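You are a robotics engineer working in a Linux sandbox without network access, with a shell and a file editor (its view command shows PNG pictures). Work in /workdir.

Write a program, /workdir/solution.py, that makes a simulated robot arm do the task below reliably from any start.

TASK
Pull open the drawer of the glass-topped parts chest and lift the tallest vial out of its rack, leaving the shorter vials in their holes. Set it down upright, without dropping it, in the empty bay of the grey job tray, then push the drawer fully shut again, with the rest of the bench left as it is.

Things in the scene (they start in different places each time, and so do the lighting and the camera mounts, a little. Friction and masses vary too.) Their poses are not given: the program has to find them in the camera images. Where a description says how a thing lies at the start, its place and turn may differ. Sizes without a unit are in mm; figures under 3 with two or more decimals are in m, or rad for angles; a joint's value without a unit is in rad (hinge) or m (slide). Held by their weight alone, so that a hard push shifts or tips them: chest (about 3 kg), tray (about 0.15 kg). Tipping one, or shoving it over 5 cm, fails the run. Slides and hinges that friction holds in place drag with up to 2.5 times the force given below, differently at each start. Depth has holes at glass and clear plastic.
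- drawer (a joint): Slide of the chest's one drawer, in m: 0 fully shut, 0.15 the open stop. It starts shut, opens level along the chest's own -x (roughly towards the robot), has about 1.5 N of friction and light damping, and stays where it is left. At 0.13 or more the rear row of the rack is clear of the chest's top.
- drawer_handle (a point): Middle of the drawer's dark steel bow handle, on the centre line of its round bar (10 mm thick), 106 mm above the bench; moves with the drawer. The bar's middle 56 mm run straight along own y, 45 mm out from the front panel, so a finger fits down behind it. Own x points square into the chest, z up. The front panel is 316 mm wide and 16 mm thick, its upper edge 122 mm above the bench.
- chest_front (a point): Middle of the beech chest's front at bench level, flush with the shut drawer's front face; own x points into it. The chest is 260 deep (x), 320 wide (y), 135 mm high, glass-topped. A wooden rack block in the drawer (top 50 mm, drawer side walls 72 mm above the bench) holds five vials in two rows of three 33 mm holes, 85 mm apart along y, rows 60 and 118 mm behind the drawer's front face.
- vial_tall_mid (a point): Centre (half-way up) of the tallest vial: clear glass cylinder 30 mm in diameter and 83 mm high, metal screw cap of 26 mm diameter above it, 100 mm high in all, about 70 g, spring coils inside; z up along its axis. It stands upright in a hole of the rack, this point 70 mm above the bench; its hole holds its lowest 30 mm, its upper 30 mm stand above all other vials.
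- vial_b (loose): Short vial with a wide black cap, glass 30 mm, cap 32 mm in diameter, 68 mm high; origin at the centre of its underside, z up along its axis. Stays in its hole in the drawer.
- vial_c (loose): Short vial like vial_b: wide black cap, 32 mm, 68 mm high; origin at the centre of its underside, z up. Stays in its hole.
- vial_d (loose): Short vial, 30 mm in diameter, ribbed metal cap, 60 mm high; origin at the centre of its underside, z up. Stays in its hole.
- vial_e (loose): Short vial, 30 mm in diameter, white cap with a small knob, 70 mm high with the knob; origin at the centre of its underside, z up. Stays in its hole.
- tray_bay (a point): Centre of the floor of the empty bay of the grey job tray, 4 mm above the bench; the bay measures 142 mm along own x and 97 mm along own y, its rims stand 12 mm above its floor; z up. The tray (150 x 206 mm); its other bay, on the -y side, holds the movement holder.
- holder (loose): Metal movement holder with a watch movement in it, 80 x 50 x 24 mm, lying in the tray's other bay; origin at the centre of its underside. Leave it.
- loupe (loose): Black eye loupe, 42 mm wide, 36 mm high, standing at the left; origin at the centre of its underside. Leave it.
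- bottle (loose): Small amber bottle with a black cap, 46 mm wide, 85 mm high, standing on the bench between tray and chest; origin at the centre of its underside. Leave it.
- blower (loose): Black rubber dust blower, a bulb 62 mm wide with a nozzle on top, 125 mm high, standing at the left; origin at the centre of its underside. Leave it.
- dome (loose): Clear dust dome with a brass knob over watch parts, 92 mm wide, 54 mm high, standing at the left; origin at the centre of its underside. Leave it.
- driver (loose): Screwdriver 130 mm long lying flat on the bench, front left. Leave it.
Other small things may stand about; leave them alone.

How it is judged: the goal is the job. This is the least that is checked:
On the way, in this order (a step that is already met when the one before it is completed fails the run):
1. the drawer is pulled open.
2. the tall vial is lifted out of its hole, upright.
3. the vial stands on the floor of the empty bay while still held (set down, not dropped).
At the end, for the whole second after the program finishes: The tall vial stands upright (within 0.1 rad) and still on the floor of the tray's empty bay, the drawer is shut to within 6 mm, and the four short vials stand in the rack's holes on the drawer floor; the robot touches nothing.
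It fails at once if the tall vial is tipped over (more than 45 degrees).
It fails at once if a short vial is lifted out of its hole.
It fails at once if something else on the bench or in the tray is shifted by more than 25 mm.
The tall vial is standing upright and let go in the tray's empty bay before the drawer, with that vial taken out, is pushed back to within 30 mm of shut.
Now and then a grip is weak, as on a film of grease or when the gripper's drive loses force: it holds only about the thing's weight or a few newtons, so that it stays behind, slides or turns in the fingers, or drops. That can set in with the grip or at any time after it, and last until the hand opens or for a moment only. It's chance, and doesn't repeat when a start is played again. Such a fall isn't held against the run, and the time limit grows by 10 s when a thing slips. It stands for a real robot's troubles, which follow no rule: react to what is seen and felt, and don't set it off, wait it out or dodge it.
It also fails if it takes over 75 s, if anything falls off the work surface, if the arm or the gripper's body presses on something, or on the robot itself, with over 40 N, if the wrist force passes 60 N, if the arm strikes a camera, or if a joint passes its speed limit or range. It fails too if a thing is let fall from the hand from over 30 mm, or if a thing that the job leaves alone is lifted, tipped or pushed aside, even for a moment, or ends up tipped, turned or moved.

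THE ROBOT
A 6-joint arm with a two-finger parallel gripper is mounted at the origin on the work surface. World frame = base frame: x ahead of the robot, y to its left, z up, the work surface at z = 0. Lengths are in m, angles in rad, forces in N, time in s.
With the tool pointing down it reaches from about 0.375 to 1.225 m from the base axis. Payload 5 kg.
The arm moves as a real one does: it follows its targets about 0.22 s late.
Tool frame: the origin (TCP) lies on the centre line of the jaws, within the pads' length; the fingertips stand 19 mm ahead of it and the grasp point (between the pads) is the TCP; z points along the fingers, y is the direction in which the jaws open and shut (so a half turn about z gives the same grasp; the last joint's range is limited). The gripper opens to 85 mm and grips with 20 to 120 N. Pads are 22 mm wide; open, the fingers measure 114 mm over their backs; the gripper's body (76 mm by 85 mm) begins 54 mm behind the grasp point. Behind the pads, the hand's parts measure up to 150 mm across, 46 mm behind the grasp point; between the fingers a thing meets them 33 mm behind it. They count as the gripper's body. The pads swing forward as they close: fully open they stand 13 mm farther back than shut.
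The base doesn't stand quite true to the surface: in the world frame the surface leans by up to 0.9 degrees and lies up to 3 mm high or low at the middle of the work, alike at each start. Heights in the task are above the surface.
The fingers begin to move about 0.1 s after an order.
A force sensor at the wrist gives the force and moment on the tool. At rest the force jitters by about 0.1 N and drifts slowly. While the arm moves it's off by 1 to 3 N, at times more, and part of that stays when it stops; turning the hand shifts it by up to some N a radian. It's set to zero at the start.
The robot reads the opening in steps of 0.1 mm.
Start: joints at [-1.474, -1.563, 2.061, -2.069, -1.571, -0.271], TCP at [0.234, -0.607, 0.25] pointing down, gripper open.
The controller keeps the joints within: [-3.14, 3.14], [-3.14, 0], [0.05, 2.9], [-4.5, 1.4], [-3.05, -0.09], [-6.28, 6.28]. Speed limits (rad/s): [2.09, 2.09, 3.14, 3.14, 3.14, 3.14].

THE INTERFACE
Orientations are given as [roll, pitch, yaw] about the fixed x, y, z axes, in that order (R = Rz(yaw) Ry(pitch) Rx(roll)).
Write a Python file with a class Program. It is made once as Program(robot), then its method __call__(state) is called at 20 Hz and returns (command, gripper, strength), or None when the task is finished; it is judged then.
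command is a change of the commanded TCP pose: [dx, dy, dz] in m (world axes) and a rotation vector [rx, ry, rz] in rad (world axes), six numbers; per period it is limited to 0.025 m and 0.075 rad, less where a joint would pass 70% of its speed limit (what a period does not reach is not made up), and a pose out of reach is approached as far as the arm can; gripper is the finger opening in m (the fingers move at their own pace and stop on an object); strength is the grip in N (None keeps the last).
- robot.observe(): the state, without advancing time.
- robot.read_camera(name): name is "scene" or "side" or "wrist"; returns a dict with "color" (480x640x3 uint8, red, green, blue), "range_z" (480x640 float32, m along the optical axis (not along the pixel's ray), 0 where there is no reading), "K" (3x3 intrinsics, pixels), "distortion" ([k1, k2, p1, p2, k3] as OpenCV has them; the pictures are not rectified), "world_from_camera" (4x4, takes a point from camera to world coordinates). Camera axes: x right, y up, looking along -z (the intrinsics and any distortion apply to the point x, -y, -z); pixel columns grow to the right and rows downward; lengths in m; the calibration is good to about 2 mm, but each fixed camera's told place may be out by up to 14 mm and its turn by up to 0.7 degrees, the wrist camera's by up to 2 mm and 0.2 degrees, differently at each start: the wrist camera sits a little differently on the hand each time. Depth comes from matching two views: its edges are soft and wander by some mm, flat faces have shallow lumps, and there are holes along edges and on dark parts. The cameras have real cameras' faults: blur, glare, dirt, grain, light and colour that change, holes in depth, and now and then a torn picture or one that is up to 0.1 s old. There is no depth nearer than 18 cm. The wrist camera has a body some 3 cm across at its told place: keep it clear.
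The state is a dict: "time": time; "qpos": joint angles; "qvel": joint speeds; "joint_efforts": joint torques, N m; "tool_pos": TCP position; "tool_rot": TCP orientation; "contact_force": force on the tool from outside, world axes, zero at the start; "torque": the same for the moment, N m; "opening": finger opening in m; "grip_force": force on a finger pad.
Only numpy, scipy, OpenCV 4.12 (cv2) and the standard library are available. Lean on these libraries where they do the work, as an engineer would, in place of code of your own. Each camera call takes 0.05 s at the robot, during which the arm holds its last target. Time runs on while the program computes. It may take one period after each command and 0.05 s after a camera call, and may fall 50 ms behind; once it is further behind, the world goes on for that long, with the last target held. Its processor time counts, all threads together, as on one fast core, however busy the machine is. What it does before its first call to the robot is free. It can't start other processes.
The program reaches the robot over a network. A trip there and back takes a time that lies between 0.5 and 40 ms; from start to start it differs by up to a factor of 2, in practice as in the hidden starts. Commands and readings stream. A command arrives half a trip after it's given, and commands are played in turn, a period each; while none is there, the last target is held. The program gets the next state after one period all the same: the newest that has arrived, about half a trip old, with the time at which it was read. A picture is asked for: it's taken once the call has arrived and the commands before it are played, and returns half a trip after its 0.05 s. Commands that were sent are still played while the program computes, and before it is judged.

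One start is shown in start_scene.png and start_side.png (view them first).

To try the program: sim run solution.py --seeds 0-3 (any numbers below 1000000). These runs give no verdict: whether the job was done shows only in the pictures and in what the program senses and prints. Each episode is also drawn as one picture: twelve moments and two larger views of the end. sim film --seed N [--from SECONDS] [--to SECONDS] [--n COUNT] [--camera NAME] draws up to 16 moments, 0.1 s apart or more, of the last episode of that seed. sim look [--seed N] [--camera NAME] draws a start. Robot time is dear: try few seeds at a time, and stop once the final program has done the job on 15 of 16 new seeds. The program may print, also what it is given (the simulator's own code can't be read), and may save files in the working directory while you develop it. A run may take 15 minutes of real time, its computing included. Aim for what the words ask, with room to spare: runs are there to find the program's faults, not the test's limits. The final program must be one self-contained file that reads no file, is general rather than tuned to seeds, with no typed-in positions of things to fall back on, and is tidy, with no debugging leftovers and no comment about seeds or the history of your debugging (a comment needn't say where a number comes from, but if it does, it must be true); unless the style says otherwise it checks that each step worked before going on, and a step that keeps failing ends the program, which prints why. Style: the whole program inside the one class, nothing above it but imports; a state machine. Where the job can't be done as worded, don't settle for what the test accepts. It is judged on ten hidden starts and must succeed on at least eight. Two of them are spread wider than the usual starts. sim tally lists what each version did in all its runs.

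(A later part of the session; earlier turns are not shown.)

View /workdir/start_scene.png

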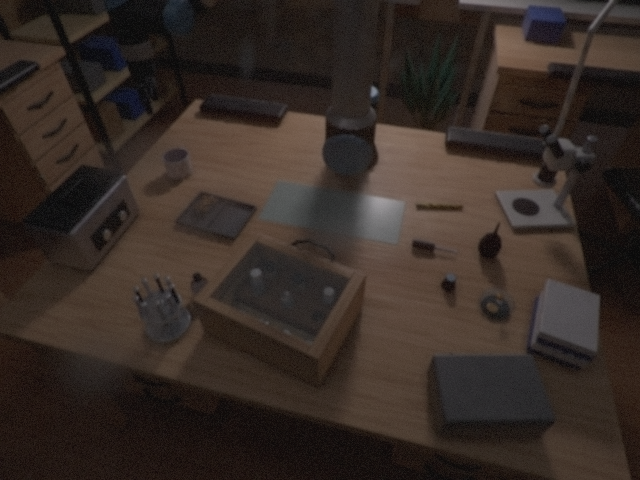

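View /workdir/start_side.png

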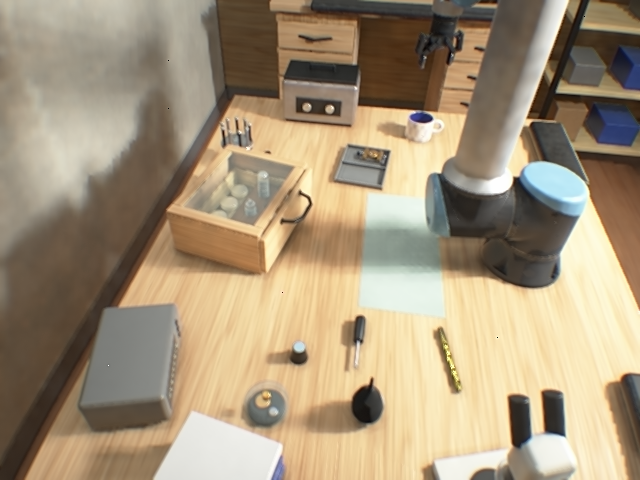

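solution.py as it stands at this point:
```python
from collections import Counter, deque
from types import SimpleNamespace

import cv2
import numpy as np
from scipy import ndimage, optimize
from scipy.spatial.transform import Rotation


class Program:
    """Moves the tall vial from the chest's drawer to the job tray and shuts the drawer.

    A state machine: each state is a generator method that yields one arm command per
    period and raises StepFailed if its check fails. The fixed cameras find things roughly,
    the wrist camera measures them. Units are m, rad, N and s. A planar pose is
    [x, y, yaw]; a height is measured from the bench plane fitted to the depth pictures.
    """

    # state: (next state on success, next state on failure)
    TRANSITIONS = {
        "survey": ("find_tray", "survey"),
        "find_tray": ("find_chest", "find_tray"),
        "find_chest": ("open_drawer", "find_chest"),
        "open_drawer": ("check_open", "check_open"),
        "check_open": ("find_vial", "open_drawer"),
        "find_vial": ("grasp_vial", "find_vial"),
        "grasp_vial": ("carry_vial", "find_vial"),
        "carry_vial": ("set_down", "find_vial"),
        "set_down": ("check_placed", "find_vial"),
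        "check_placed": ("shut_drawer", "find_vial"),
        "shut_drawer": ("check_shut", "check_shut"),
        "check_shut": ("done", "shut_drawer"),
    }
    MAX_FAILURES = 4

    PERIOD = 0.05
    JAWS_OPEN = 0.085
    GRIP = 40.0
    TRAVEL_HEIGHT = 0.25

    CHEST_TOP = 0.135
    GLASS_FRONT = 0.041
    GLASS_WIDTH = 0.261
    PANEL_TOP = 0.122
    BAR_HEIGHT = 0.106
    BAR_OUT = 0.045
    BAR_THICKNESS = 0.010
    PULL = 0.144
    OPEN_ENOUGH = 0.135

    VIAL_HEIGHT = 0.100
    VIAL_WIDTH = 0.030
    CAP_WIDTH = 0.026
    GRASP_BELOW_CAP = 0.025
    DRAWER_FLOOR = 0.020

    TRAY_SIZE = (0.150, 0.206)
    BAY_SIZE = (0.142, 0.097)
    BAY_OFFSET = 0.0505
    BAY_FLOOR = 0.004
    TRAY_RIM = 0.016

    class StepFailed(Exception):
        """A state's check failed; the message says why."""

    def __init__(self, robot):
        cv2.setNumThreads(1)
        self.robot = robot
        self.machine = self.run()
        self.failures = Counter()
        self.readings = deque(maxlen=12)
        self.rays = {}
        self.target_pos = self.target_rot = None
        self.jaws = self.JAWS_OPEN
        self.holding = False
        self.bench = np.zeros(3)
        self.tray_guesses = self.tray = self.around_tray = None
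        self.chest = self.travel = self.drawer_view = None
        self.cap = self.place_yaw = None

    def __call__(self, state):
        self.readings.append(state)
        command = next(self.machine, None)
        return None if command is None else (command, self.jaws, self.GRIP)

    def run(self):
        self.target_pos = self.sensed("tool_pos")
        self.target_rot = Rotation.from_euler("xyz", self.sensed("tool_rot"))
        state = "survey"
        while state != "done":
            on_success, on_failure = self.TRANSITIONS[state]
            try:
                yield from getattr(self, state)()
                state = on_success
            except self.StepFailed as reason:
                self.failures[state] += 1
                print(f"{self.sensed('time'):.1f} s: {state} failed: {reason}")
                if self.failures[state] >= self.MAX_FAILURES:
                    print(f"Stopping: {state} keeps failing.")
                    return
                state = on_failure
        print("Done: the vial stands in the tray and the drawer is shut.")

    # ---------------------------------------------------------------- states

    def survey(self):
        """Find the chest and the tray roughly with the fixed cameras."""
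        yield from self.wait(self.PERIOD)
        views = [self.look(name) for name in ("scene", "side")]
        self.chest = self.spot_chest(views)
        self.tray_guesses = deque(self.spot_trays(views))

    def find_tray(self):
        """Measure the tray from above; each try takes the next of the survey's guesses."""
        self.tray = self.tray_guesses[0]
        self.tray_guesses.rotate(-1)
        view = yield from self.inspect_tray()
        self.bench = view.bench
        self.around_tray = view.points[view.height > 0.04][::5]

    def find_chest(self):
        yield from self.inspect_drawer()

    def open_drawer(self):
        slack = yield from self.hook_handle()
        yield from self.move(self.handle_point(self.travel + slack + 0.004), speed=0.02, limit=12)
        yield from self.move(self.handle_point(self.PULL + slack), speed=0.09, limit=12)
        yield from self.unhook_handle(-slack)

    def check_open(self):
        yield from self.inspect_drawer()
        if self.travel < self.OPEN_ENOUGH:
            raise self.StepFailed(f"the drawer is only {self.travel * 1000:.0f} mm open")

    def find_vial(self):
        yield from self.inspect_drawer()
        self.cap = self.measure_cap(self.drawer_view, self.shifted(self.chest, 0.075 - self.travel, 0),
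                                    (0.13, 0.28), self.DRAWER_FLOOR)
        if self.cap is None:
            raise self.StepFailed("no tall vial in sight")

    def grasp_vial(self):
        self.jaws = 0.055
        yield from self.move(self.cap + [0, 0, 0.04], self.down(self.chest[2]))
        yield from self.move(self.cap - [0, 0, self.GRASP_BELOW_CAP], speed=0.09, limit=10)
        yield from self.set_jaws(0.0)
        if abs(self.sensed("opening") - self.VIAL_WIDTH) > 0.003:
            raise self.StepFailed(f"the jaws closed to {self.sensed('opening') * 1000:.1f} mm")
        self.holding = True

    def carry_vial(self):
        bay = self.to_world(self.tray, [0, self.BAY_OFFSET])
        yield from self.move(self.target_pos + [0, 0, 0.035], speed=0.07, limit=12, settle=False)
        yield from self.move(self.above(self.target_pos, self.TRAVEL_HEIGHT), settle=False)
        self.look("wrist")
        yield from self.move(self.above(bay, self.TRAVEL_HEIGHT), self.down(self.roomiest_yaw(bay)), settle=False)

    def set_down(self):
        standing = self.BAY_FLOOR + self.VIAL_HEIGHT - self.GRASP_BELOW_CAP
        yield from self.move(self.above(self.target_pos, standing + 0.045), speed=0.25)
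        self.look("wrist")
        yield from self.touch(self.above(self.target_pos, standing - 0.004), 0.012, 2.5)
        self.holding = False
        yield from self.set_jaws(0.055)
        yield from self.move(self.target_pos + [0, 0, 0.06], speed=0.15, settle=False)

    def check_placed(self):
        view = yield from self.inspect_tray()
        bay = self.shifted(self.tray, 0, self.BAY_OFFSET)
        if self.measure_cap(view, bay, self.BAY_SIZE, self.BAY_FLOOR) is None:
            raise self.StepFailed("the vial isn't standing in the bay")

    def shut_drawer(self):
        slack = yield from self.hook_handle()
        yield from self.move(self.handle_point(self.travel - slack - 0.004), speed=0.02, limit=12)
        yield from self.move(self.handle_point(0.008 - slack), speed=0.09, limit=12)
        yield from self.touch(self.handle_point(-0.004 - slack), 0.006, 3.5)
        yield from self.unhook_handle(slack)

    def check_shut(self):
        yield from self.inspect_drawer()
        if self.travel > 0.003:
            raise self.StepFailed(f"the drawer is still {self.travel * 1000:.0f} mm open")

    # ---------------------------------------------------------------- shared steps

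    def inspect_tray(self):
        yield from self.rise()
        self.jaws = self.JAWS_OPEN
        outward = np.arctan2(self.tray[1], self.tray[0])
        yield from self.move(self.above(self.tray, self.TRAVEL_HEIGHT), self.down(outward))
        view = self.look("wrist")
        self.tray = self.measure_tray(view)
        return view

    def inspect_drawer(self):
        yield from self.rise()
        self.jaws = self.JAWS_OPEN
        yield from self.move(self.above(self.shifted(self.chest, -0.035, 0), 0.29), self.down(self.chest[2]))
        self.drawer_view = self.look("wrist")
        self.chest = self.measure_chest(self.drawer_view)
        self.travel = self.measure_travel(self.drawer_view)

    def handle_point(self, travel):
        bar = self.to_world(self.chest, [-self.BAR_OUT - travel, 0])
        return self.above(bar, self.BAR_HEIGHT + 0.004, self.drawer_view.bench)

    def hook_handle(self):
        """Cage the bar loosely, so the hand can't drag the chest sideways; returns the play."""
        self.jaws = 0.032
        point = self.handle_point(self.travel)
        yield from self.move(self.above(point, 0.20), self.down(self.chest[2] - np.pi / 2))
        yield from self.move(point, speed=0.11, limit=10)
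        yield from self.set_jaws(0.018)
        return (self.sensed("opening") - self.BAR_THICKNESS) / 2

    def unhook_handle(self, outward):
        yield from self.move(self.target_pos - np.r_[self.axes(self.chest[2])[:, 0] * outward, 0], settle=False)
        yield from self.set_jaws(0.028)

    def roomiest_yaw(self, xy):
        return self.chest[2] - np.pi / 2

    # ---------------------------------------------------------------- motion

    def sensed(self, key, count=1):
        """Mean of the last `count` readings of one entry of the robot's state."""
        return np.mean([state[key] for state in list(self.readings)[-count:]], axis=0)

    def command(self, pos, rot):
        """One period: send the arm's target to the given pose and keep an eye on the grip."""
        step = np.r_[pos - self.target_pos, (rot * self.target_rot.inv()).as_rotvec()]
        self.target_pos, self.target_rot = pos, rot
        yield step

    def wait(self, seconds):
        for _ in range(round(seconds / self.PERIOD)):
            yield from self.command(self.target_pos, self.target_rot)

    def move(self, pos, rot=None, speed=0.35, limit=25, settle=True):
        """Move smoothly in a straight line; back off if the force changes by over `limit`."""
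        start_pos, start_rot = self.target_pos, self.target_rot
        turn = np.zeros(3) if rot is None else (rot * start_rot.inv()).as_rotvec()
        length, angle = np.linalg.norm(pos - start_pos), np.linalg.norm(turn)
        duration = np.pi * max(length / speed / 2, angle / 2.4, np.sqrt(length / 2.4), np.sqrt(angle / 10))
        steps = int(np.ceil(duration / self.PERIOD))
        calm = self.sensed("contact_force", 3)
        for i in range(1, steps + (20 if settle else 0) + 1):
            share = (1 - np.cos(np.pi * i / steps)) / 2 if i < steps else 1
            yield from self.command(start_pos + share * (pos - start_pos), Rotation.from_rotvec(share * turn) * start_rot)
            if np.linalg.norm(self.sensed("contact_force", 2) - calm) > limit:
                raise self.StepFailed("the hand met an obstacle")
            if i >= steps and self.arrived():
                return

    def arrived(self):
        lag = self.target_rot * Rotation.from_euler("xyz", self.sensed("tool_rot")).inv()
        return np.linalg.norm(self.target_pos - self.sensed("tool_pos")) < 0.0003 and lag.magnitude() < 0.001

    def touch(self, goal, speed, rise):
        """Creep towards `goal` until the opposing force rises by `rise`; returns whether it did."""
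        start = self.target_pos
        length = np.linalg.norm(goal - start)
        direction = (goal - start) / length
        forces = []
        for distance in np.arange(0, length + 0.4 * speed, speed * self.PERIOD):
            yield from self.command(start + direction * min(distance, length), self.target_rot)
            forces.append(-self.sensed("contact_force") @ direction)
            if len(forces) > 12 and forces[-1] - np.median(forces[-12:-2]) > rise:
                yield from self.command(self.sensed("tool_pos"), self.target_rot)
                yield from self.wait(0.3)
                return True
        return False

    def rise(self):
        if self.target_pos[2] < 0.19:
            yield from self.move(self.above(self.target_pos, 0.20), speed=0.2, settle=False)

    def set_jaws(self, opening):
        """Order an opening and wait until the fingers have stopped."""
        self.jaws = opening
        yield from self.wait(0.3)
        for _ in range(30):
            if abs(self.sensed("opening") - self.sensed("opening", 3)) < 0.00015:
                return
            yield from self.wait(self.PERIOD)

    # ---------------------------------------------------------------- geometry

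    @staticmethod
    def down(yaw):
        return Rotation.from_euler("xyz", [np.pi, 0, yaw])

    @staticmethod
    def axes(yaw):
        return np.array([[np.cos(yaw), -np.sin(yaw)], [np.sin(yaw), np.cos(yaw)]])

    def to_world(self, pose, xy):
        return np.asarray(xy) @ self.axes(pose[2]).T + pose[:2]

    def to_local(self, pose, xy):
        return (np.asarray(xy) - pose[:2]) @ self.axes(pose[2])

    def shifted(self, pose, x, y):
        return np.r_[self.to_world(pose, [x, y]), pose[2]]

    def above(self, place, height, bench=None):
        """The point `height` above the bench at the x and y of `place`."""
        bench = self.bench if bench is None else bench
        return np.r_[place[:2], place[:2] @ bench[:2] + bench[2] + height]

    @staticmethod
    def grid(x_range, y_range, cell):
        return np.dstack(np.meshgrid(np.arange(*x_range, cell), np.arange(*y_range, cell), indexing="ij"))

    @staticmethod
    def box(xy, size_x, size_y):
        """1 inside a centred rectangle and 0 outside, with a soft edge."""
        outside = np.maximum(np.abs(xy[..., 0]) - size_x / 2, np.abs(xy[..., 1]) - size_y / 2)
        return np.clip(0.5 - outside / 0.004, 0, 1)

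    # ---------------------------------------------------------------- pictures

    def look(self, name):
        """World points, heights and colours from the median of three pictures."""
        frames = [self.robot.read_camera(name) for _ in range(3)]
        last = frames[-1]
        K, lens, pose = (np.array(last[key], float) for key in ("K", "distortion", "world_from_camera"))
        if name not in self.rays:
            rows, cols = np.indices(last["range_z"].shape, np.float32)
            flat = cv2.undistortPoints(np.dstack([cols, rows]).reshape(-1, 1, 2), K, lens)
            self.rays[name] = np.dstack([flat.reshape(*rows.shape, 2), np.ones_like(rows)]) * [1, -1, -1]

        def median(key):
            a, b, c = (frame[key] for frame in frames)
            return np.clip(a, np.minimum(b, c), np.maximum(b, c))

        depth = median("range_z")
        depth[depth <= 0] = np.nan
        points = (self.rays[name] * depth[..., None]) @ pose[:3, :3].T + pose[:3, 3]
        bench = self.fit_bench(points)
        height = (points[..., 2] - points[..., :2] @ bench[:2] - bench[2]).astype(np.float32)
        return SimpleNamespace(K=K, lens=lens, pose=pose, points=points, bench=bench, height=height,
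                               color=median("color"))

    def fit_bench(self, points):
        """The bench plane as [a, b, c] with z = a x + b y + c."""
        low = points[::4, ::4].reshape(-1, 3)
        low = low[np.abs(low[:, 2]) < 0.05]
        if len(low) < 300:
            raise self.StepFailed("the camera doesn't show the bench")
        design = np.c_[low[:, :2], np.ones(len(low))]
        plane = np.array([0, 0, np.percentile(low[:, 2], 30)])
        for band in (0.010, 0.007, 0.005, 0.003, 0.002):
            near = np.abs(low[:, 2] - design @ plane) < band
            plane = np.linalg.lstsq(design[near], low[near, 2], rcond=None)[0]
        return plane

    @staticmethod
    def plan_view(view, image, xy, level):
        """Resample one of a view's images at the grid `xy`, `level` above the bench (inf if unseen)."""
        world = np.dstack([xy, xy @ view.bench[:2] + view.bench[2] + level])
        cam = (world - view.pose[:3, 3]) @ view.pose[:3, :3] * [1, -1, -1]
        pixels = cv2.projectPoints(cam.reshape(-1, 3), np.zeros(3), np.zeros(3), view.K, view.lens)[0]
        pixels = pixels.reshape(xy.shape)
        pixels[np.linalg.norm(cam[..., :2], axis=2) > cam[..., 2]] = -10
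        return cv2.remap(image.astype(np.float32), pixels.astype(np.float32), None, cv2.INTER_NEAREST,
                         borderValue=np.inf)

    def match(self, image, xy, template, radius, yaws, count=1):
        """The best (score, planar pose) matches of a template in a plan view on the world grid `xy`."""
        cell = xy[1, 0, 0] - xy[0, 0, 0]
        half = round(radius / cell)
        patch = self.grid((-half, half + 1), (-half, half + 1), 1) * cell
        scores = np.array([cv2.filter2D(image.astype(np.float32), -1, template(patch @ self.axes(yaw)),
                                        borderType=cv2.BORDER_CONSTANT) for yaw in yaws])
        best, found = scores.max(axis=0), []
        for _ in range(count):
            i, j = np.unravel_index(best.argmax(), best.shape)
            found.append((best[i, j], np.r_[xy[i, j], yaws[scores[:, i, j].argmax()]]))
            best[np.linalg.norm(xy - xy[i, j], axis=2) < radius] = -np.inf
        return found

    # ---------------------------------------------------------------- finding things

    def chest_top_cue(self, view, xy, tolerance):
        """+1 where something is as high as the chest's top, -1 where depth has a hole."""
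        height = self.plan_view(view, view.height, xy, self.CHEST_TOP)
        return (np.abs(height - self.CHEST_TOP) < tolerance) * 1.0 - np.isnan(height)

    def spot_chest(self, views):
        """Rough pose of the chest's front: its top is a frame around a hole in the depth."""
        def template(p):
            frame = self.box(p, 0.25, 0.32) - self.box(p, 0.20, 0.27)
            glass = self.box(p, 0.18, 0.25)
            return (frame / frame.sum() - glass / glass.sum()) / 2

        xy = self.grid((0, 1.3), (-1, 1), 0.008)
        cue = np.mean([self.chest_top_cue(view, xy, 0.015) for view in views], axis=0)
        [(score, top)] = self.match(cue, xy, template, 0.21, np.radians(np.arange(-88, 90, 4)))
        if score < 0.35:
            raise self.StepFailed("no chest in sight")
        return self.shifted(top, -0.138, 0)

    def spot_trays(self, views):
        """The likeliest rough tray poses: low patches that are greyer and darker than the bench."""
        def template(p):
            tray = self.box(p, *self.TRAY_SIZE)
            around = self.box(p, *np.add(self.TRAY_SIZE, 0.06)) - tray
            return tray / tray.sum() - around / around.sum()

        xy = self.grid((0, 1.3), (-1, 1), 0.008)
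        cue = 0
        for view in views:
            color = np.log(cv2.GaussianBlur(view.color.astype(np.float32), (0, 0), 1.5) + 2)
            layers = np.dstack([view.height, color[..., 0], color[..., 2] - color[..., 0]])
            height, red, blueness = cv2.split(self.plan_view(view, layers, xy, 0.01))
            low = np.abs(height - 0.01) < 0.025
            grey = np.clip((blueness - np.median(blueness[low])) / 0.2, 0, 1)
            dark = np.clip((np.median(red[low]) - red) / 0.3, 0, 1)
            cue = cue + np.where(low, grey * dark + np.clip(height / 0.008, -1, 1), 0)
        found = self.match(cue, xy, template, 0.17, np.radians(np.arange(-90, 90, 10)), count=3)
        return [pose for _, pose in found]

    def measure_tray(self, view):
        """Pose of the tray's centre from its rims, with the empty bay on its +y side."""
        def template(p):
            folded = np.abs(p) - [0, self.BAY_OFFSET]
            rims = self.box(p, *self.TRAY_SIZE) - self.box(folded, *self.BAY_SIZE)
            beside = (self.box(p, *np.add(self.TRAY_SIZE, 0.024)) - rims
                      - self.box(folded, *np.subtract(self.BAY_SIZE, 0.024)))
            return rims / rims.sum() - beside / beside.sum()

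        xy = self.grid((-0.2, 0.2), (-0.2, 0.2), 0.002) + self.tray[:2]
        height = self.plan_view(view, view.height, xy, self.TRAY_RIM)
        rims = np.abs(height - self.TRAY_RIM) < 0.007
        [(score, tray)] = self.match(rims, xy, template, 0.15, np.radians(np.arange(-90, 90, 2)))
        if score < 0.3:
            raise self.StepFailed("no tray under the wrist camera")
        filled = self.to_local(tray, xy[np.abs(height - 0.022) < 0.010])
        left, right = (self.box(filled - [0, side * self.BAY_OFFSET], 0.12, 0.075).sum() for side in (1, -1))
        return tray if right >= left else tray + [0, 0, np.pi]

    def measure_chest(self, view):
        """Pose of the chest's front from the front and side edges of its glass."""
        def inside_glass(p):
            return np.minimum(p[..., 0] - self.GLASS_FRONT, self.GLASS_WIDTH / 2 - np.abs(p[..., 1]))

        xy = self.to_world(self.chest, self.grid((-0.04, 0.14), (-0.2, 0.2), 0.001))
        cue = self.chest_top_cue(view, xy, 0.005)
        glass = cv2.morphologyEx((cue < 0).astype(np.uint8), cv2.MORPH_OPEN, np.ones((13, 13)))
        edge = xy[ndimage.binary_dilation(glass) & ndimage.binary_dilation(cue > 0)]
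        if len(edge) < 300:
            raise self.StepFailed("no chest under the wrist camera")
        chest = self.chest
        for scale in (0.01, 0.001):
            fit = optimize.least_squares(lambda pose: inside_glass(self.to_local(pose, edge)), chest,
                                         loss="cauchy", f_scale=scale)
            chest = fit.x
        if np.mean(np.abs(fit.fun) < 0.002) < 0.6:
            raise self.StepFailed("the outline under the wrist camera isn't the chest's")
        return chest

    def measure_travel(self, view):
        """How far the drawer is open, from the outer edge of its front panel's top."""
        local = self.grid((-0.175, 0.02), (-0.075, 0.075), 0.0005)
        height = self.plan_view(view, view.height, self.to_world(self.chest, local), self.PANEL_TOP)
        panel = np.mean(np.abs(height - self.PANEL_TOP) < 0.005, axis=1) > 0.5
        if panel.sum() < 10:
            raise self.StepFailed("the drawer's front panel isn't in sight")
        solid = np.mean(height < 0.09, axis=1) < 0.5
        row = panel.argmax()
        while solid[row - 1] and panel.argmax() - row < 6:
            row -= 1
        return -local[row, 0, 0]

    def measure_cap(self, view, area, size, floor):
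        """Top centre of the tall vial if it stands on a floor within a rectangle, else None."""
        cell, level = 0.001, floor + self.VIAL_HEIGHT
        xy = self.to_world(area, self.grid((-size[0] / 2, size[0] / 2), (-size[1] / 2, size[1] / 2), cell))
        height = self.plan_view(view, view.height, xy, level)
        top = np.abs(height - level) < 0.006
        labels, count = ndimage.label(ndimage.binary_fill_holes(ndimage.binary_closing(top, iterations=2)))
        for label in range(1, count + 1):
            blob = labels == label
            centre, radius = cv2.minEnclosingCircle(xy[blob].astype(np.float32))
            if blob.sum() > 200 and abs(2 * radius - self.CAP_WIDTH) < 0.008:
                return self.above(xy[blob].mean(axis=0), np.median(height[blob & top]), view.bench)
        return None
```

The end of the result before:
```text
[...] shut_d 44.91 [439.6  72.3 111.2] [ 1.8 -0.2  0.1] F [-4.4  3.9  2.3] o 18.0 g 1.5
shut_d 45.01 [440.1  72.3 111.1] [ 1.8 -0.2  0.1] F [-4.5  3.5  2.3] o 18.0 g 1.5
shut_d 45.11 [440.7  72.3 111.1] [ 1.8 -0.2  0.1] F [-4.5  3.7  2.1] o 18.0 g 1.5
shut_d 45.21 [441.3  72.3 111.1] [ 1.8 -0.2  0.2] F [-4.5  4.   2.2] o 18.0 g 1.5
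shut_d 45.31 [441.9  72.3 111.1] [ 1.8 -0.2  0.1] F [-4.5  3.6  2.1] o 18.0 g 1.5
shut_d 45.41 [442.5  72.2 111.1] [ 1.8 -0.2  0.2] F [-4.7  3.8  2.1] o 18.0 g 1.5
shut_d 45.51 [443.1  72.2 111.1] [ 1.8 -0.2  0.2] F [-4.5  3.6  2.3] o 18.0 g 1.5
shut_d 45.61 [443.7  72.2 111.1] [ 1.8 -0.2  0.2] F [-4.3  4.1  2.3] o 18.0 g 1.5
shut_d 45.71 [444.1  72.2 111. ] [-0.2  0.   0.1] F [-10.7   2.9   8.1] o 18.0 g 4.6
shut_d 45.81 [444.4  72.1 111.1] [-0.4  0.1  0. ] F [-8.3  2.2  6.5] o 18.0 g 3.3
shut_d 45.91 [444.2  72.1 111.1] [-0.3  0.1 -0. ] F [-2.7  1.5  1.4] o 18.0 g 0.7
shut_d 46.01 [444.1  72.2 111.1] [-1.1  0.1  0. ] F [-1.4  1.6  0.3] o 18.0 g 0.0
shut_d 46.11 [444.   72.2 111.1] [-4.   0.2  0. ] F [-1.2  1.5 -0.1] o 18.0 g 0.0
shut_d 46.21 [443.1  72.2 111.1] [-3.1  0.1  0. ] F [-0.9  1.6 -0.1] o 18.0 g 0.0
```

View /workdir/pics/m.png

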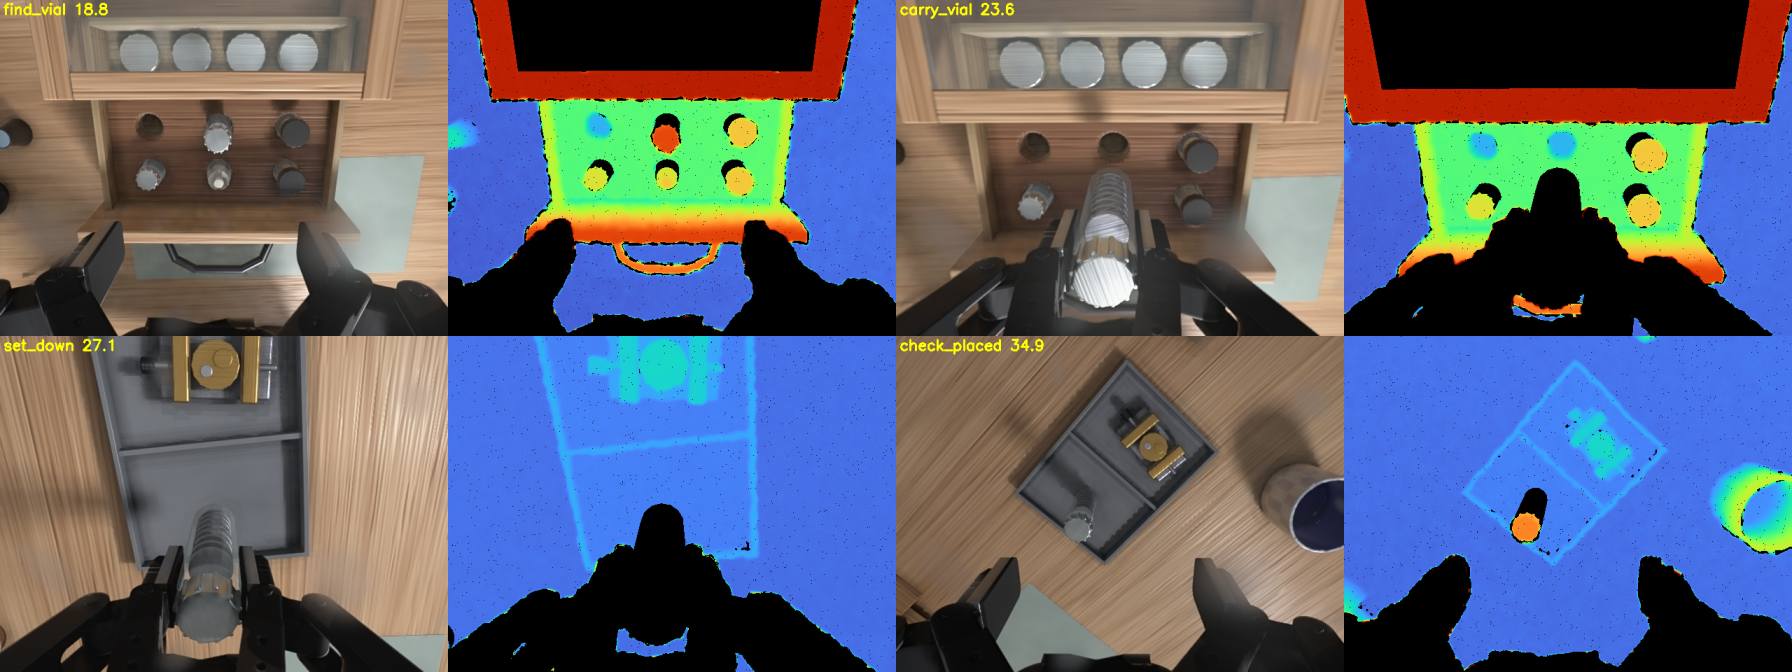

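```bash
cd /workdir; cat > dev/p1.py <<'E'
s=open('/workdir/solution.py').read()
def between(a,b,new):
    global s
    i=s.index(a);j=s.index(b,i);s=s[:i]+new+s[j:]
def rep(a,b):
    global s
    assert s.count(a)==1,a
    s=s.replace(a,b)
between('    A state machine: each','    PERIOD =','''    A state machine: each state is a generator method that yields one arm command per period
    and returns the next state's name, or raises StepFailed if its check fails. The fixed
    cameras find things roughly and the wrist camera measures them. Units are m, rad, N and s.
    A planar pose is [x, y, yaw]; heights count from the bench plane fitted to the pictures.
    """

    # The states in their usual order, each with the state that follows if it fails.
    ON_FAILURE = {
        "survey": "survey",
        "find_tray": "find_tray",
        "find_chest": "survey",
        "open_drawer": "check_open",
        "check_open": "check_open",
        "find_vial": "find_vial",
        "grasp_vial": "find_vial",
        "lift_vial": "recover",
        "carry_vial": "recover",
        "set_down": "recover",
        "check_placed": "find_vial",
        "shut_drawer": "check_shut",
        "check_shut": "check_shut",
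        "recover": "recover",
    }
    MAX_TRIES = 4

''')
rep('''    TRAVEL_HEIGHT = 0.25
''','''    JAWS_ROUND_VIAL = 0.055
    CLEAR_HEIGHT = 0.19
    # Boxes round the fingers, linkage, body and camera, in the tool frame: (centre, half size).
    HAND = (((0, 0, -0.005), (0.012, 0.043, 0.024)), ((0, 0, -0.05), (0.02, 0.075, 0.03)),
            ((0, 0, -0.15), (0.045, 0.045, 0.10)), ((0.07, 0, -0.13), (0.035, 0.03, 0.03)))
''')
rep('''    GRIP = 40.0
    JAWS_ROUND_VIAL = 0.055
''','''    JAWS_ROUND_VIAL = 0.055
    GRIP = 40.0
''')
rep('''    OPEN_ENOUGH = 0.135
''','''    OPEN_ENOUGH = 0.137
    SHUT_ENOUGH = 0.003
''')
rep('''    DRAWER_FLOOR = 0.020
''','''    DRAWER_FLOOR = 0.020
    RACK_TOP = 0.050
''')
between('        self.failures = Counter()','    def __call__','''        self.readings = deque(maxlen=5)
        self.rays = {}
        self.camera_on_tool = None
        self.target_pos = self.target_rot = None
        self.jaws = self.JAWS_OPEN
        self.holding = False
        self.bench = np.zeros(3)
        self.tray_guesses = self.tray = self.tray_view = None
        self.chest = self.travel = self.drawer_view = None
        self.cap = self.grasp_yaw = self.last_held_at = None

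''')
between('        state = "survey"','    # ---------------------------------------------------------------- states','''        state, tries, reason = "survey", Counter(), None
        while state != "done":
            tries[state] += 1
            if tries[state] > self.MAX_TRIES:
                print(f"Stopping: {state} was tried {self.MAX_TRIES} times; {reason or 'it had no effect'}.")
                return
            try:
                state = yield from getattr(self, state)()
            except self.StepFailed as failure:
                reason = f"{state} failed: {failure}"
                print(f"{self.sensed('time'):.1f} s: {reason}")
                state = self.ON_FAILURE[state]
        print("Done: the vial stands in the tray and the drawer is shut.")

''')
between('    def survey(self)','    # ---------------------------------------------------------------- geometry','''    def survey(self):
        """Find the chest and the tray roughly with the fixed cameras."""
        yield from self.wait(self.PERIOD)
        views = [self.look(name) for name in ("scene", "side")]
        self.chest = self.spot_chest(views)
        if self.tray_view is not None:
            return "find_chest"
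        self.tray_guesses = deque(self.spot_trays(views))
        return "find_tray"

    def find_tray(self):
        """Measure the tray from above; each try takes the next of the survey's guesses."""
        self.tray = self.tray_guesses[0]
        self.tray_guesses.rotate(-1)
        view = yield from self.look_down(self.tray, 0.25, self.hand_yaw())
        self.tray = self.measure_tray(view)
        self.tray_view, self.bench = view, view.bench
        world_from_tool = np.eye(4)
        world_from_tool[:3] = np.c_[self.target_rot.as_matrix(), self.target_pos]
        self.camera_on_tool = np.linalg.solve(world_from_tool, view.pose)
        return "find_chest"

    def find_chest(self):
        yield from self.inspect_drawer()
        return "open_drawer"

    def open_drawer(self):
        """Pull the drawer to just short of its stop."""
        play = yield from self.hook_handle()
        yield from self.slide_handle(self.travel + play + 0.004, 0.02)
        yield from self.slide_handle(self.PULL + play, 0.08, settle=True)
        yield from self.unhook_handle(-play)
        return "check_open"

    def check_open(self):
        yield from self.inspect_drawer()
        if self.travel < self.OPEN_ENOUGH:
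            print(f"The drawer is only {self.travel * 1000:.0f} mm open.")
            return "open_drawer"
        self.cap, self.grasp_yaw = self.cap_in_drawer(), self.chest[2]
        return "find_vial" if self.cap is None else "grasp_vial"

    def find_vial(self):
        """Look for the standing vial in the drawer and where it was last held."""
        place = self.last_held_at
        if place is not None and not self.over_drawer(place):
            view = yield from self.look_down(place, 0.28, self.hand_yaw())
            self.cap = self.measure_cap(view, np.r_[place[:2], 0], (0.3, 0.3), self.BAY_FLOOR / 2)
            if self.cap is not None:
                self.grasp_yaw = self.roomiest_yaw(self.cap - [0, 0, self.GRASP_BELOW_CAP], [view])
                return "grasp_vial"
        yield from self.inspect_drawer()
        self.cap, self.grasp_yaw = self.cap_in_drawer(), self.chest[2]
        if self.cap is None:
            raise self.StepFailed("no standing tall vial in sight")
        return "grasp_vial"

    def grasp_vial(self):
        """Grip the glass just below the cap."""
        self.jaws = self.JAWS_ROUND_VIAL
        yield from self.move(self.above(self.cap, self.CLEAR_HEIGHT), self.down(self.grasp_yaw), settle=False)
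        yield from self.move(self.cap - [0, 0, self.GRASP_BELOW_CAP], speed=0.08, limit=10)
        yield from self.set_jaws(0.0)
        if abs(self.sensed("opening") - self.VIAL_WIDTH) > 0.007:
            self.jaws = self.JAWS_ROUND_VIAL
            raise self.StepFailed(f"the jaws closed to {self.sensed('opening') * 1000:.1f} mm")
        self.holding = True
        return "lift_vial"

    def lift_vial(self):
        """Draw the vial straight up until it clears everything on the way to the bay."""
        yield from self.move(self.target_pos + [0, 0, 0.03], speed=0.06, limit=15, settle=False)
        yield from self.move(self.above(self.target_pos, self.carry_height()), speed=0.2, settle=False)
        hang, _ = self.measure_grip()
        slid = max(hang - (self.VIAL_HEIGHT - self.GRASP_BELOW_CAP), 0)
        if slid > 0.008:
            print(f"The vial has slid {slid * 1000:.0f} mm in the fingers.")
            yield from self.move(self.target_pos + [0, 0, slid], speed=0.06, settle=False)
        return "carry_vial"

    def carry_vial(self):
        standing = self.above(self.bay(), self.BAY_FLOOR + self.VIAL_HEIGHT - self.GRASP_BELOW_CAP)
        yaw = self.roomiest_yaw(standing, [self.tray_view, self.drawer_view])
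        yield from self.move(np.r_[standing[:2], self.target_pos[2]], self.down(yaw), settle=False)
        yield from self.move(standing + [0, 0, 0.05], speed=0.2, settle=False)
        return "set_down"

    def set_down(self):
        """Allow for how the vial now sits in the fingers, feel for the floor, and let go."""
        hang, tilt = self.measure_grip()
        rot = self.target_rot * Rotation.from_euler("y", -tilt)
        standing = self.above(self.bay(), self.BAY_FLOOR + hang)
        yield from self.move(standing + [0, 0, 0.006], rot, speed=0.07, limit=10)
        felt = yield from self.touch(standing - [0, 0, 0.006], 0.004, 2.0)
        # A weak grip gives no force at the floor: the vial slides up in the fingers instead.
        if not felt and self.measure_grip()[0] > hang - 0.002:
            if not (yield from self.touch(standing - [0, 0, 0.02], 0.004, 2.0)):
                raise self.StepFailed("the bay's floor wasn't felt")
        self.holding = False
        yield from self.set_jaws(self.JAWS_ROUND_VIAL)
        return "check_placed"

    def check_placed(self):
        view = yield from self.look_down(self.bay(), 0.24, self.hand_yaw())
        if self.measure_cap(view, self.bay(), self.BAY_SIZE, self.BAY_FLOOR) is None:
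            raise self.StepFailed("the vial isn't standing in the bay")
        return "shut_drawer"

    def shut_drawer(self):
        """Push the drawer in until its stop is felt."""
        play = yield from self.hook_handle()
        if self.travel > 0.01:
            yield from self.slide_handle(self.travel - play - 0.004, 0.02)
            yield from self.slide_handle(0.006 - play, 0.08, settle=True)
        yield from self.touch(self.handle_point(-0.005 - play), 0.005, 3.5)
        yield from self.unhook_handle(play)
        return "check_shut"

    def check_shut(self):
        yield from self.inspect_drawer()
        if self.travel > self.SHUT_ENOUGH:
            print(f"The drawer is still {self.travel * 1000:.0f} mm open.")
            return "shut_drawer"
        return "done"

    def recover(self):
        """After trouble with the vial in hand: lift it again, or look for it if it's gone."""
        yield from self.wait(0.2)
        if self.holding:
            return "lift_vial"
        yield from self.set_jaws(self.JAWS_ROUND_VIAL)
        return "find_vial"

    # ---------------------------------------------------------------- shared steps

    def look_down(self, place, height, yaw):
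        """Rise clear of everything, go above `place` and take a wrist view."""
        clear = self.above(self.target_pos, self.CLEAR_HEIGHT)
        if self.target_pos[2] < clear[2]:
            yield from self.move(clear, speed=0.2, settle=False)
        self.jaws = self.JAWS_OPEN
        yield from self.move(self.above(place, height), self.down(yaw))
        return self.look("wrist")

    def inspect_drawer(self):
        view = yield from self.look_down(self.shifted(self.chest, -0.035, 0), 0.29, self.chest[2])
        self.chest = self.measure_chest(view)
        self.travel = self.measure_travel(view)
        self.drawer_view = view

    def hook_handle(self):
        """Cage the bar loosely, so that the hand can't drag the chest sideways; returns the play."""
        self.jaws = 0.032
        point = self.handle_point(self.travel)
        yield from self.move(self.above(point, self.CLEAR_HEIGHT), self.down(self.chest[2] - np.pi / 2), settle=False)
        yield from self.move(point, speed=0.08, limit=10)
        yield from self.set_jaws(0.018)
        return (self.sensed("opening") - self.BAR_THICKNESS) / 2

    def slide_handle(self, travel, speed, settle=False):
        yield from self.move(self.handle_point(travel), speed=speed, limit=12, settle=settle)

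    def unhook_handle(self, outward):
        """Take the load off the bar and open the jaws."""
        yield from self.move(self.target_pos - np.r_[self.axes(self.chest[2])[:, 0] * outward, 0], settle=False)
        yield from self.set_jaws(0.028)

    # ---------------------------------------------------------------- planning

    def handle_point(self, travel):
        bar = self.to_world(self.chest, [-self.BAR_OUT - travel, 0])
        return self.above(bar, self.BAR_HEIGHT + 0.004, self.drawer_view.bench)

    def bay(self):
        return self.shifted(self.tray, 0, self.BAY_OFFSET)

    def over_drawer(self, place):
        x, y = self.to_local(self.chest, place[:2])
        return -self.travel < x < 0.02 and abs(y) < 0.15

    def obstacles(self, views, vial_at):
        """Points of the things that stand on the bench, except for the vial at `vial_at`."""
        points = np.vstack([view.points[ndimage.binary_erosion(view.height > 0.03)][::5] for view in views])
        return points[np.linalg.norm(points[:, :2] - vial_at[:2], axis=1) > 0.022]

    def carry_height(self):
        """Height of the hand at which the vial passes well above everything on its way."""
        points = self.obstacles([self.tray_view, self.drawer_view], self.cap)
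        way = spatial.KDTree(np.linspace(self.target_pos[:2], self.bay()[:2], 50))
        below = points[way.query(points[:, :2], distance_upper_bound=0.045)[0] < np.inf]
        highest = min(below[:, 2].max(initial=self.RACK_TOP), self.CLEAR_HEIGHT)
        return highest + 0.035 + self.VIAL_HEIGHT - self.GRASP_BELOW_CAP

    def roomiest_yaw(self, point, views):
        """The hand's yaw that leaves room round it when it holds the vial at `point`."""
        points = self.obstacles(views, point) - point
        points = points[np.linalg.norm(points[:, :2], axis=1) < 0.16]

        def merit(turn):
            local = self.down(self.chest[2] + turn).apply(points, inverse=True)
            gap = min(np.linalg.norm(np.maximum(np.abs(local - centre) - half, 0), axis=1).min(initial=0.04)
                      for centre, half in self.HAND)
            return gap - 0.003 * abs(turn + np.pi / 3)

        return self.chest[2] + max(np.radians(np.arange(-150, 31, 10)), key=merit)

    # ---------------------------------------------------------------- motion

    def sensed(self, key, count=1):
        """Mean of the last `count` readings of one entry of the robot's state."""
        return np.mean([state[key] for state in list(self.readings)[-count:]], axis=0)

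    def command(self, pos, rot):
        """One period: send the arm's target to the given pose and watch the grip."""
        step = np.r_[pos - self.target_pos, (rot * self.target_rot.inv()).as_rotvec()]
        self.target_pos, self.target_rot = pos, rot
        yield step
        if self.holding:
            if self.sensed("opening") < 0.7 * self.CAP_WIDTH:
                self.holding = False
                raise self.StepFailed("the vial slipped out of the fingers")
            self.last_held_at = self.sensed("tool_pos")

    def wait(self, seconds):
        for _ in range(round(seconds / self.PERIOD)):
            yield from self.command(self.target_pos, self.target_rot)

    def move(self, pos, rot=None, speed=0.35, limit=25, settle=True):
        """Move in a straight line with speed ramps; back off if the force changes by over `limit`."""
        start_pos, start_rot = self.target_pos, self.target_rot
        turn = np.zeros(3) if rot is None else (rot * start_rot.inv()).as_rotvec()
        length, angle = np.linalg.norm(pos - start_pos), np.linalg.norm(turn)
        effort = max(length / min(1.0, 4 * speed), angle / 4.0, 1e-4)
        cruise = max(length / speed, angle / 1.3, np.sqrt(effort))
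        speeds = np.convolve(*(np.ones(int(np.ceil(time / self.PERIOD))) for time in (cruise, effort / cruise)))
        shares = np.r_[np.cumsum(speeds) / speeds.sum(), np.ones(30 if settle else 0)]
        calm = self.sensed("contact_force", 3)
        for share in shares:
            yield from self.command(start_pos + share * (pos - start_pos),
                                    Rotation.from_rotvec(share * turn) * start_rot)
            if np.linalg.norm(self.sensed("contact_force", 2) - calm) > limit:
                yield from self.stop_at(np.array(self.readings[0]["tool_pos"]))
                raise self.StepFailed("the hand met an obstacle")
            if share == 1 and (not settle or self.arrived()):
                return
        self.target_pos = self.sensed("tool_pos")
        self.target_rot = Rotation.from_euler("xyz", self.sensed("tool_rot"))
        raise self.StepFailed("the arm didn't reach its target")

    def arrived(self):
        lag = self.target_rot * Rotation.from_euler("xyz", self.sensed("tool_rot")).inv()
        return np.linalg.norm(self.target_pos - self.sensed("tool_pos")) < 0.001 and lag.magnitude() < 0.003

    def touch(self, goal, speed, rise):
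        """Creep towards `goal` until the opposing force rises by `rise`; returns whether it did."""
        start = self.target_pos
        length = np.linalg.norm(goal - start)
        direction = (goal - start) / length
        forces = deque((-np.dot(state["contact_force"], direction) for state in self.readings), maxlen=24)
        for distance in np.arange(0, length + 0.4 * speed, speed * self.PERIOD):
            yield from self.command(start + direction * min(distance, length), self.target_rot)
            forces.append(-self.sensed("contact_force") @ direction)
            if forces[-1] - np.median(forces) > rise:
                yield from self.stop_at(self.sensed("tool_pos"))
                return True
        return False

    def stop_at(self, pos):
        """Take the target, which runs ahead of the arm, back to `pos` as fast as allowed."""
        steps = int(np.linalg.norm(pos - self.target_pos) / 0.018) + 1
        for point in np.linspace(self.target_pos, pos, steps + 1)[1:]:
            yield from self.command(point, self.target_rot)
        yield from self.wait(0.3)

    def set_jaws(self, opening):
        """Order an opening and wait until the fingers have stopped."""
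        self.jaws = opening
        yield from self.wait(0.3)
        for _ in range(30):
            if abs(self.sensed("opening") - self.sensed("opening", 3)) < 0.00015:
                return
            yield from self.wait(self.PERIOD)

''')
rep('''    @staticmethod
    def axes(yaw):''','''    def hand_yaw(self):
        return self.target_rot.as_euler("xyz")[2]

    @staticmethod
    def axes(yaw):''')
rep('ndimage, optimize','ndimage, optimize, spatial')
between('    @staticmethod\n    def plan_view','    def match','''    @staticmethod
    def sample(view, image, points, camera_pose):
        """One of a view's images at the pixels that show a grid of 3D points (inf if out of sight)."""
        cam = (points - camera_pose[:3, 3]) @ camera_pose[:3, :3] * [1, -1, -1]
        pixels = cv2.projectPoints(cam.reshape(-1, 3), np.zeros(3), np.zeros(3), view.K, view.lens)[0]
        pixels = pixels.reshape(*points.shape[:2], 2).astype(np.float32)
        pixels[np.linalg.norm(cam[..., :2], axis=2) > cam[..., 2]] = -10
        return cv2.remap(image.astype(np.float32), pixels, None, cv2.INTER_NEAREST, borderValue=np.inf)

    def plan_view(self, view, image, xy, level):
        """One of a view's images on the world grid `xy`, true to scale `level` above the bench."""
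        return self.sample(view, image, np.dstack([xy, xy @ view.bench[:2] + view.bench[2] + level]), view.pose)

''')
s+='''
    def cap_in_drawer(self):
        """The tall vial's cap if it stands in a hole or on top of the rack, else None."""
        rack = self.shifted(self.chest, 0.089 - self.travel, 0)
        caps = (self.measure_cap(self.drawer_view, rack, (0.12, 0.26), floor)
                for floor in (self.DRAWER_FLOOR, self.RACK_TOP))
        return next((cap for cap in caps if cap is not None), None)

    def measure_grip(self):
        """How far the held vial's foot hangs below the TCP, and the vial's tilt about the jaws' axis.

        The vial is a hole in the wrist depth; the hole's ends give the lines of sight to the
        near rim of its foot and the far rim of its cap, in the tool's x-z plane.
        """
        view = self.look("wrist")
        eye = self.camera_on_tool[[0, 2], 3]
        gripped = self.VIAL_HEIGHT - self.GRASP_BELOW_CAP
        rims = []
        for x, above_foot, zs in ((self.VIAL_WIDTH / 2, 0, np.arange(0.025, 0.25, 0.0005)),
                                  (-self.CAP_WIDTH / 2, self.VIAL_HEIGHT, np.arange(0.03, -0.036, -0.0005))):
            z, y = np.meshgrid(zs, np.linspace(-0.004, 0.004, 9), indexing="ij")
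            strip = self.sample(view, view.height, np.dstack([np.full_like(z, x), y, z]), self.camera_on_tool)
            beyond = ndimage.uniform_filter1d(np.isfinite(strip).mean(axis=1), 3) > 0.5
            if not beyond.any():
                return gripped, 0.0
            sight = [x, zs[beyond.argmax()]] - eye
            rims.append((x, above_foot, np.array([sight[1], -sight[0]]) / np.linalg.norm(sight)))

        def misses(guess):
            hang, tilt = guess
            return [(self.axes(-tilt) @ [x, hang - above_foot] - eye) @ normal for x, above_foot, normal in rims]

        hang, tilt = optimize.least_squares(misses, [gripped, 0], bounds=([0.06, -0.6], [0.12, 0.6])).x
        return hang, tilt if abs(tilt) > 0.06 else 0.0
'''
open('/workdir/solution.py','w').write(s)
E
python3 dev/p1.py; sed -i 's/TRANSITIONS/ON_FAILURE/' dev/rec.py
cat > dev/mk.sh <<'E'
cd /workdir; sed 's/^        return hang, tilt if/        print("    raw grip %.4f %.3f"%(hang,tilt))\n&/' solution.py | cat - dev/rec.py $1 > dev/t.py
E
sh dev/mk.sh; sim run dev/t.py --seeds 0,6,9
```

```text
seed 0: ran (40.02 s, 0.83 s of it while the program computed)
  peaks (forces smoothed over 0.04 s; joint_speed as a share of its limit): {'wrist_N': 12.52, 'joint_speed': 0.43}
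  printed:
       find_tray measure_tray [ 0.548  -0.394   0.0698]
       find_chest measure_chest [ 0.5889  0.0148 -0.5535]
       find_chest measure_travel 0.0005
       check_open measure_chest [ 0.5893  0.0144 -0.5535]
       check_open measure_travel 0.145
       check_open measure_cap [0.5631 0.1288 0.121 ]
        raw grip 0.0709 -0.033
       lift_vial measure_grip (np.float64(0.07091642511983774), 0.0)
       carry_vial roomiest_yaw -2.1243
        raw grip 0.0714 -0.033
       set_down measure_grip (np.float64(0.0714333122572593), 0.0)
       check_placed measure_cap [ 0.5443 -0.343   0.107 ]
       check_shut measure_chest [ 0.5894  0.0142 -0.5532]
       check_shut measure_travel -0.0
    Done: the vial stands in the tray and the drawer is shut.
    saved 728_046 survey@0.0 find_tray@0.1 find_chest@2.4 open_drawer@4.9 check_open@11.8 grasp_vial@14.5 lift_vial@17.6 carry_vial@19.3 set_down@22.2 check_placed@25.1 shut_drawer@26.7 check_shut@35.8
seed 6: ran (39.83 s, 0.78 s of it while the program computed)
  peaks (forces smoothed over 0.04 s; joint_speed as a share of its limit): {'wrist_N': 10.7, 'joint_speed': 0.39}
  printed:
       find_tray measure_tray [ 0.578  -0.31   -0.0698]
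       find_chest measure_chest [ 0.5305 -0.0141  0.3419]
       find_chest measure_travel 0.0005
       check_open measure_chest [ 0.5306 -0.0143  0.3398]
       check_open measure_travel 0.1425
       check_open measure_cap [ 0.5092 -0.022   0.1225]
        raw grip 0.0710 -0.031
       lift_vial measure_grip (np.float64(0.07096242600364114), 0.0)
       carry_vial roomiest_yaw -1.7546
        raw grip 0.0719 -0.035
       set_down measure_grip (np.float64(0.07190673353522337), 0.0)
       check_placed measure_cap [ 0.581  -0.259   0.1081]
       check_shut measure_chest [ 0.5311 -0.0142  0.3399]
       check_shut measure_travel 0.001
    Done: the vial stands in the tray and the drawer is shut.
    saved 764_055 survey@0.0 find_tray@0.1 find_chest@2.6 open_drawer@5.0 check_open@12.0 grasp_vial@14.6 lift_vial@17.6 carry_vial@19.4 set_down@22.6 check_placed@25.7 shut_drawer@27.3 check_shut@35.6
seed 9: ran (38.49 s, 0.84 s of it while the program computed)
  peaks (forces smoothed over 0.04 s; joint_speed as a share of its limit): {'wrist_N': 9.21, 'joint_speed': 0.4}
  printed:
       find_tray measure_tray [ 0.598  -0.416  -0.2443]
       find_chest measure_chest [ 0.4981 -0.0918  0.2424]
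       find_chest measure_travel 0.001
       check_open measure_chest [ 0.4975 -0.0893  0.2429]
       check_open measure_travel 0.1455
       check_open measure_cap [ 0.3981 -0.0281  0.1176]
        raw grip 0.0690 -0.024
       lift_vial measure_grip (np.float64(0.06904635653354936), 0.0)
       carry_vial roomiest_yaw -1.3279
        raw grip 0.0695 -0.026
       set_down measure_grip (np.float64(0.06951078350933769), 0.0)
       check_placed measure_cap [ 0.6089 -0.3669  0.1052]
       check_shut measure_chest [ 0.4981 -0.0897  0.2429]
       check_shut measure_travel 0.001
    Done: the vial stands in the tray and the drawer is shut.
    saved 756_158 survey@0.0 find_tray@0.1 find_chest@2.4 open_drawer@4.8 check_open@11.7 grasp_vial@14.3 lift_vial@17.4 carry_vial@19.1 set_down@21.9 check_placed@24.3 shut_drawer@25.9 check_shut@34.3
seed 0 drawn, picture: /workdir/pics/film_15_0.png
seed 6 drawn, picture: /workdir/pics/film_15_6.png
seed 9 drawn, picture: /workdir/pics/film_15_9.png
3 run
```

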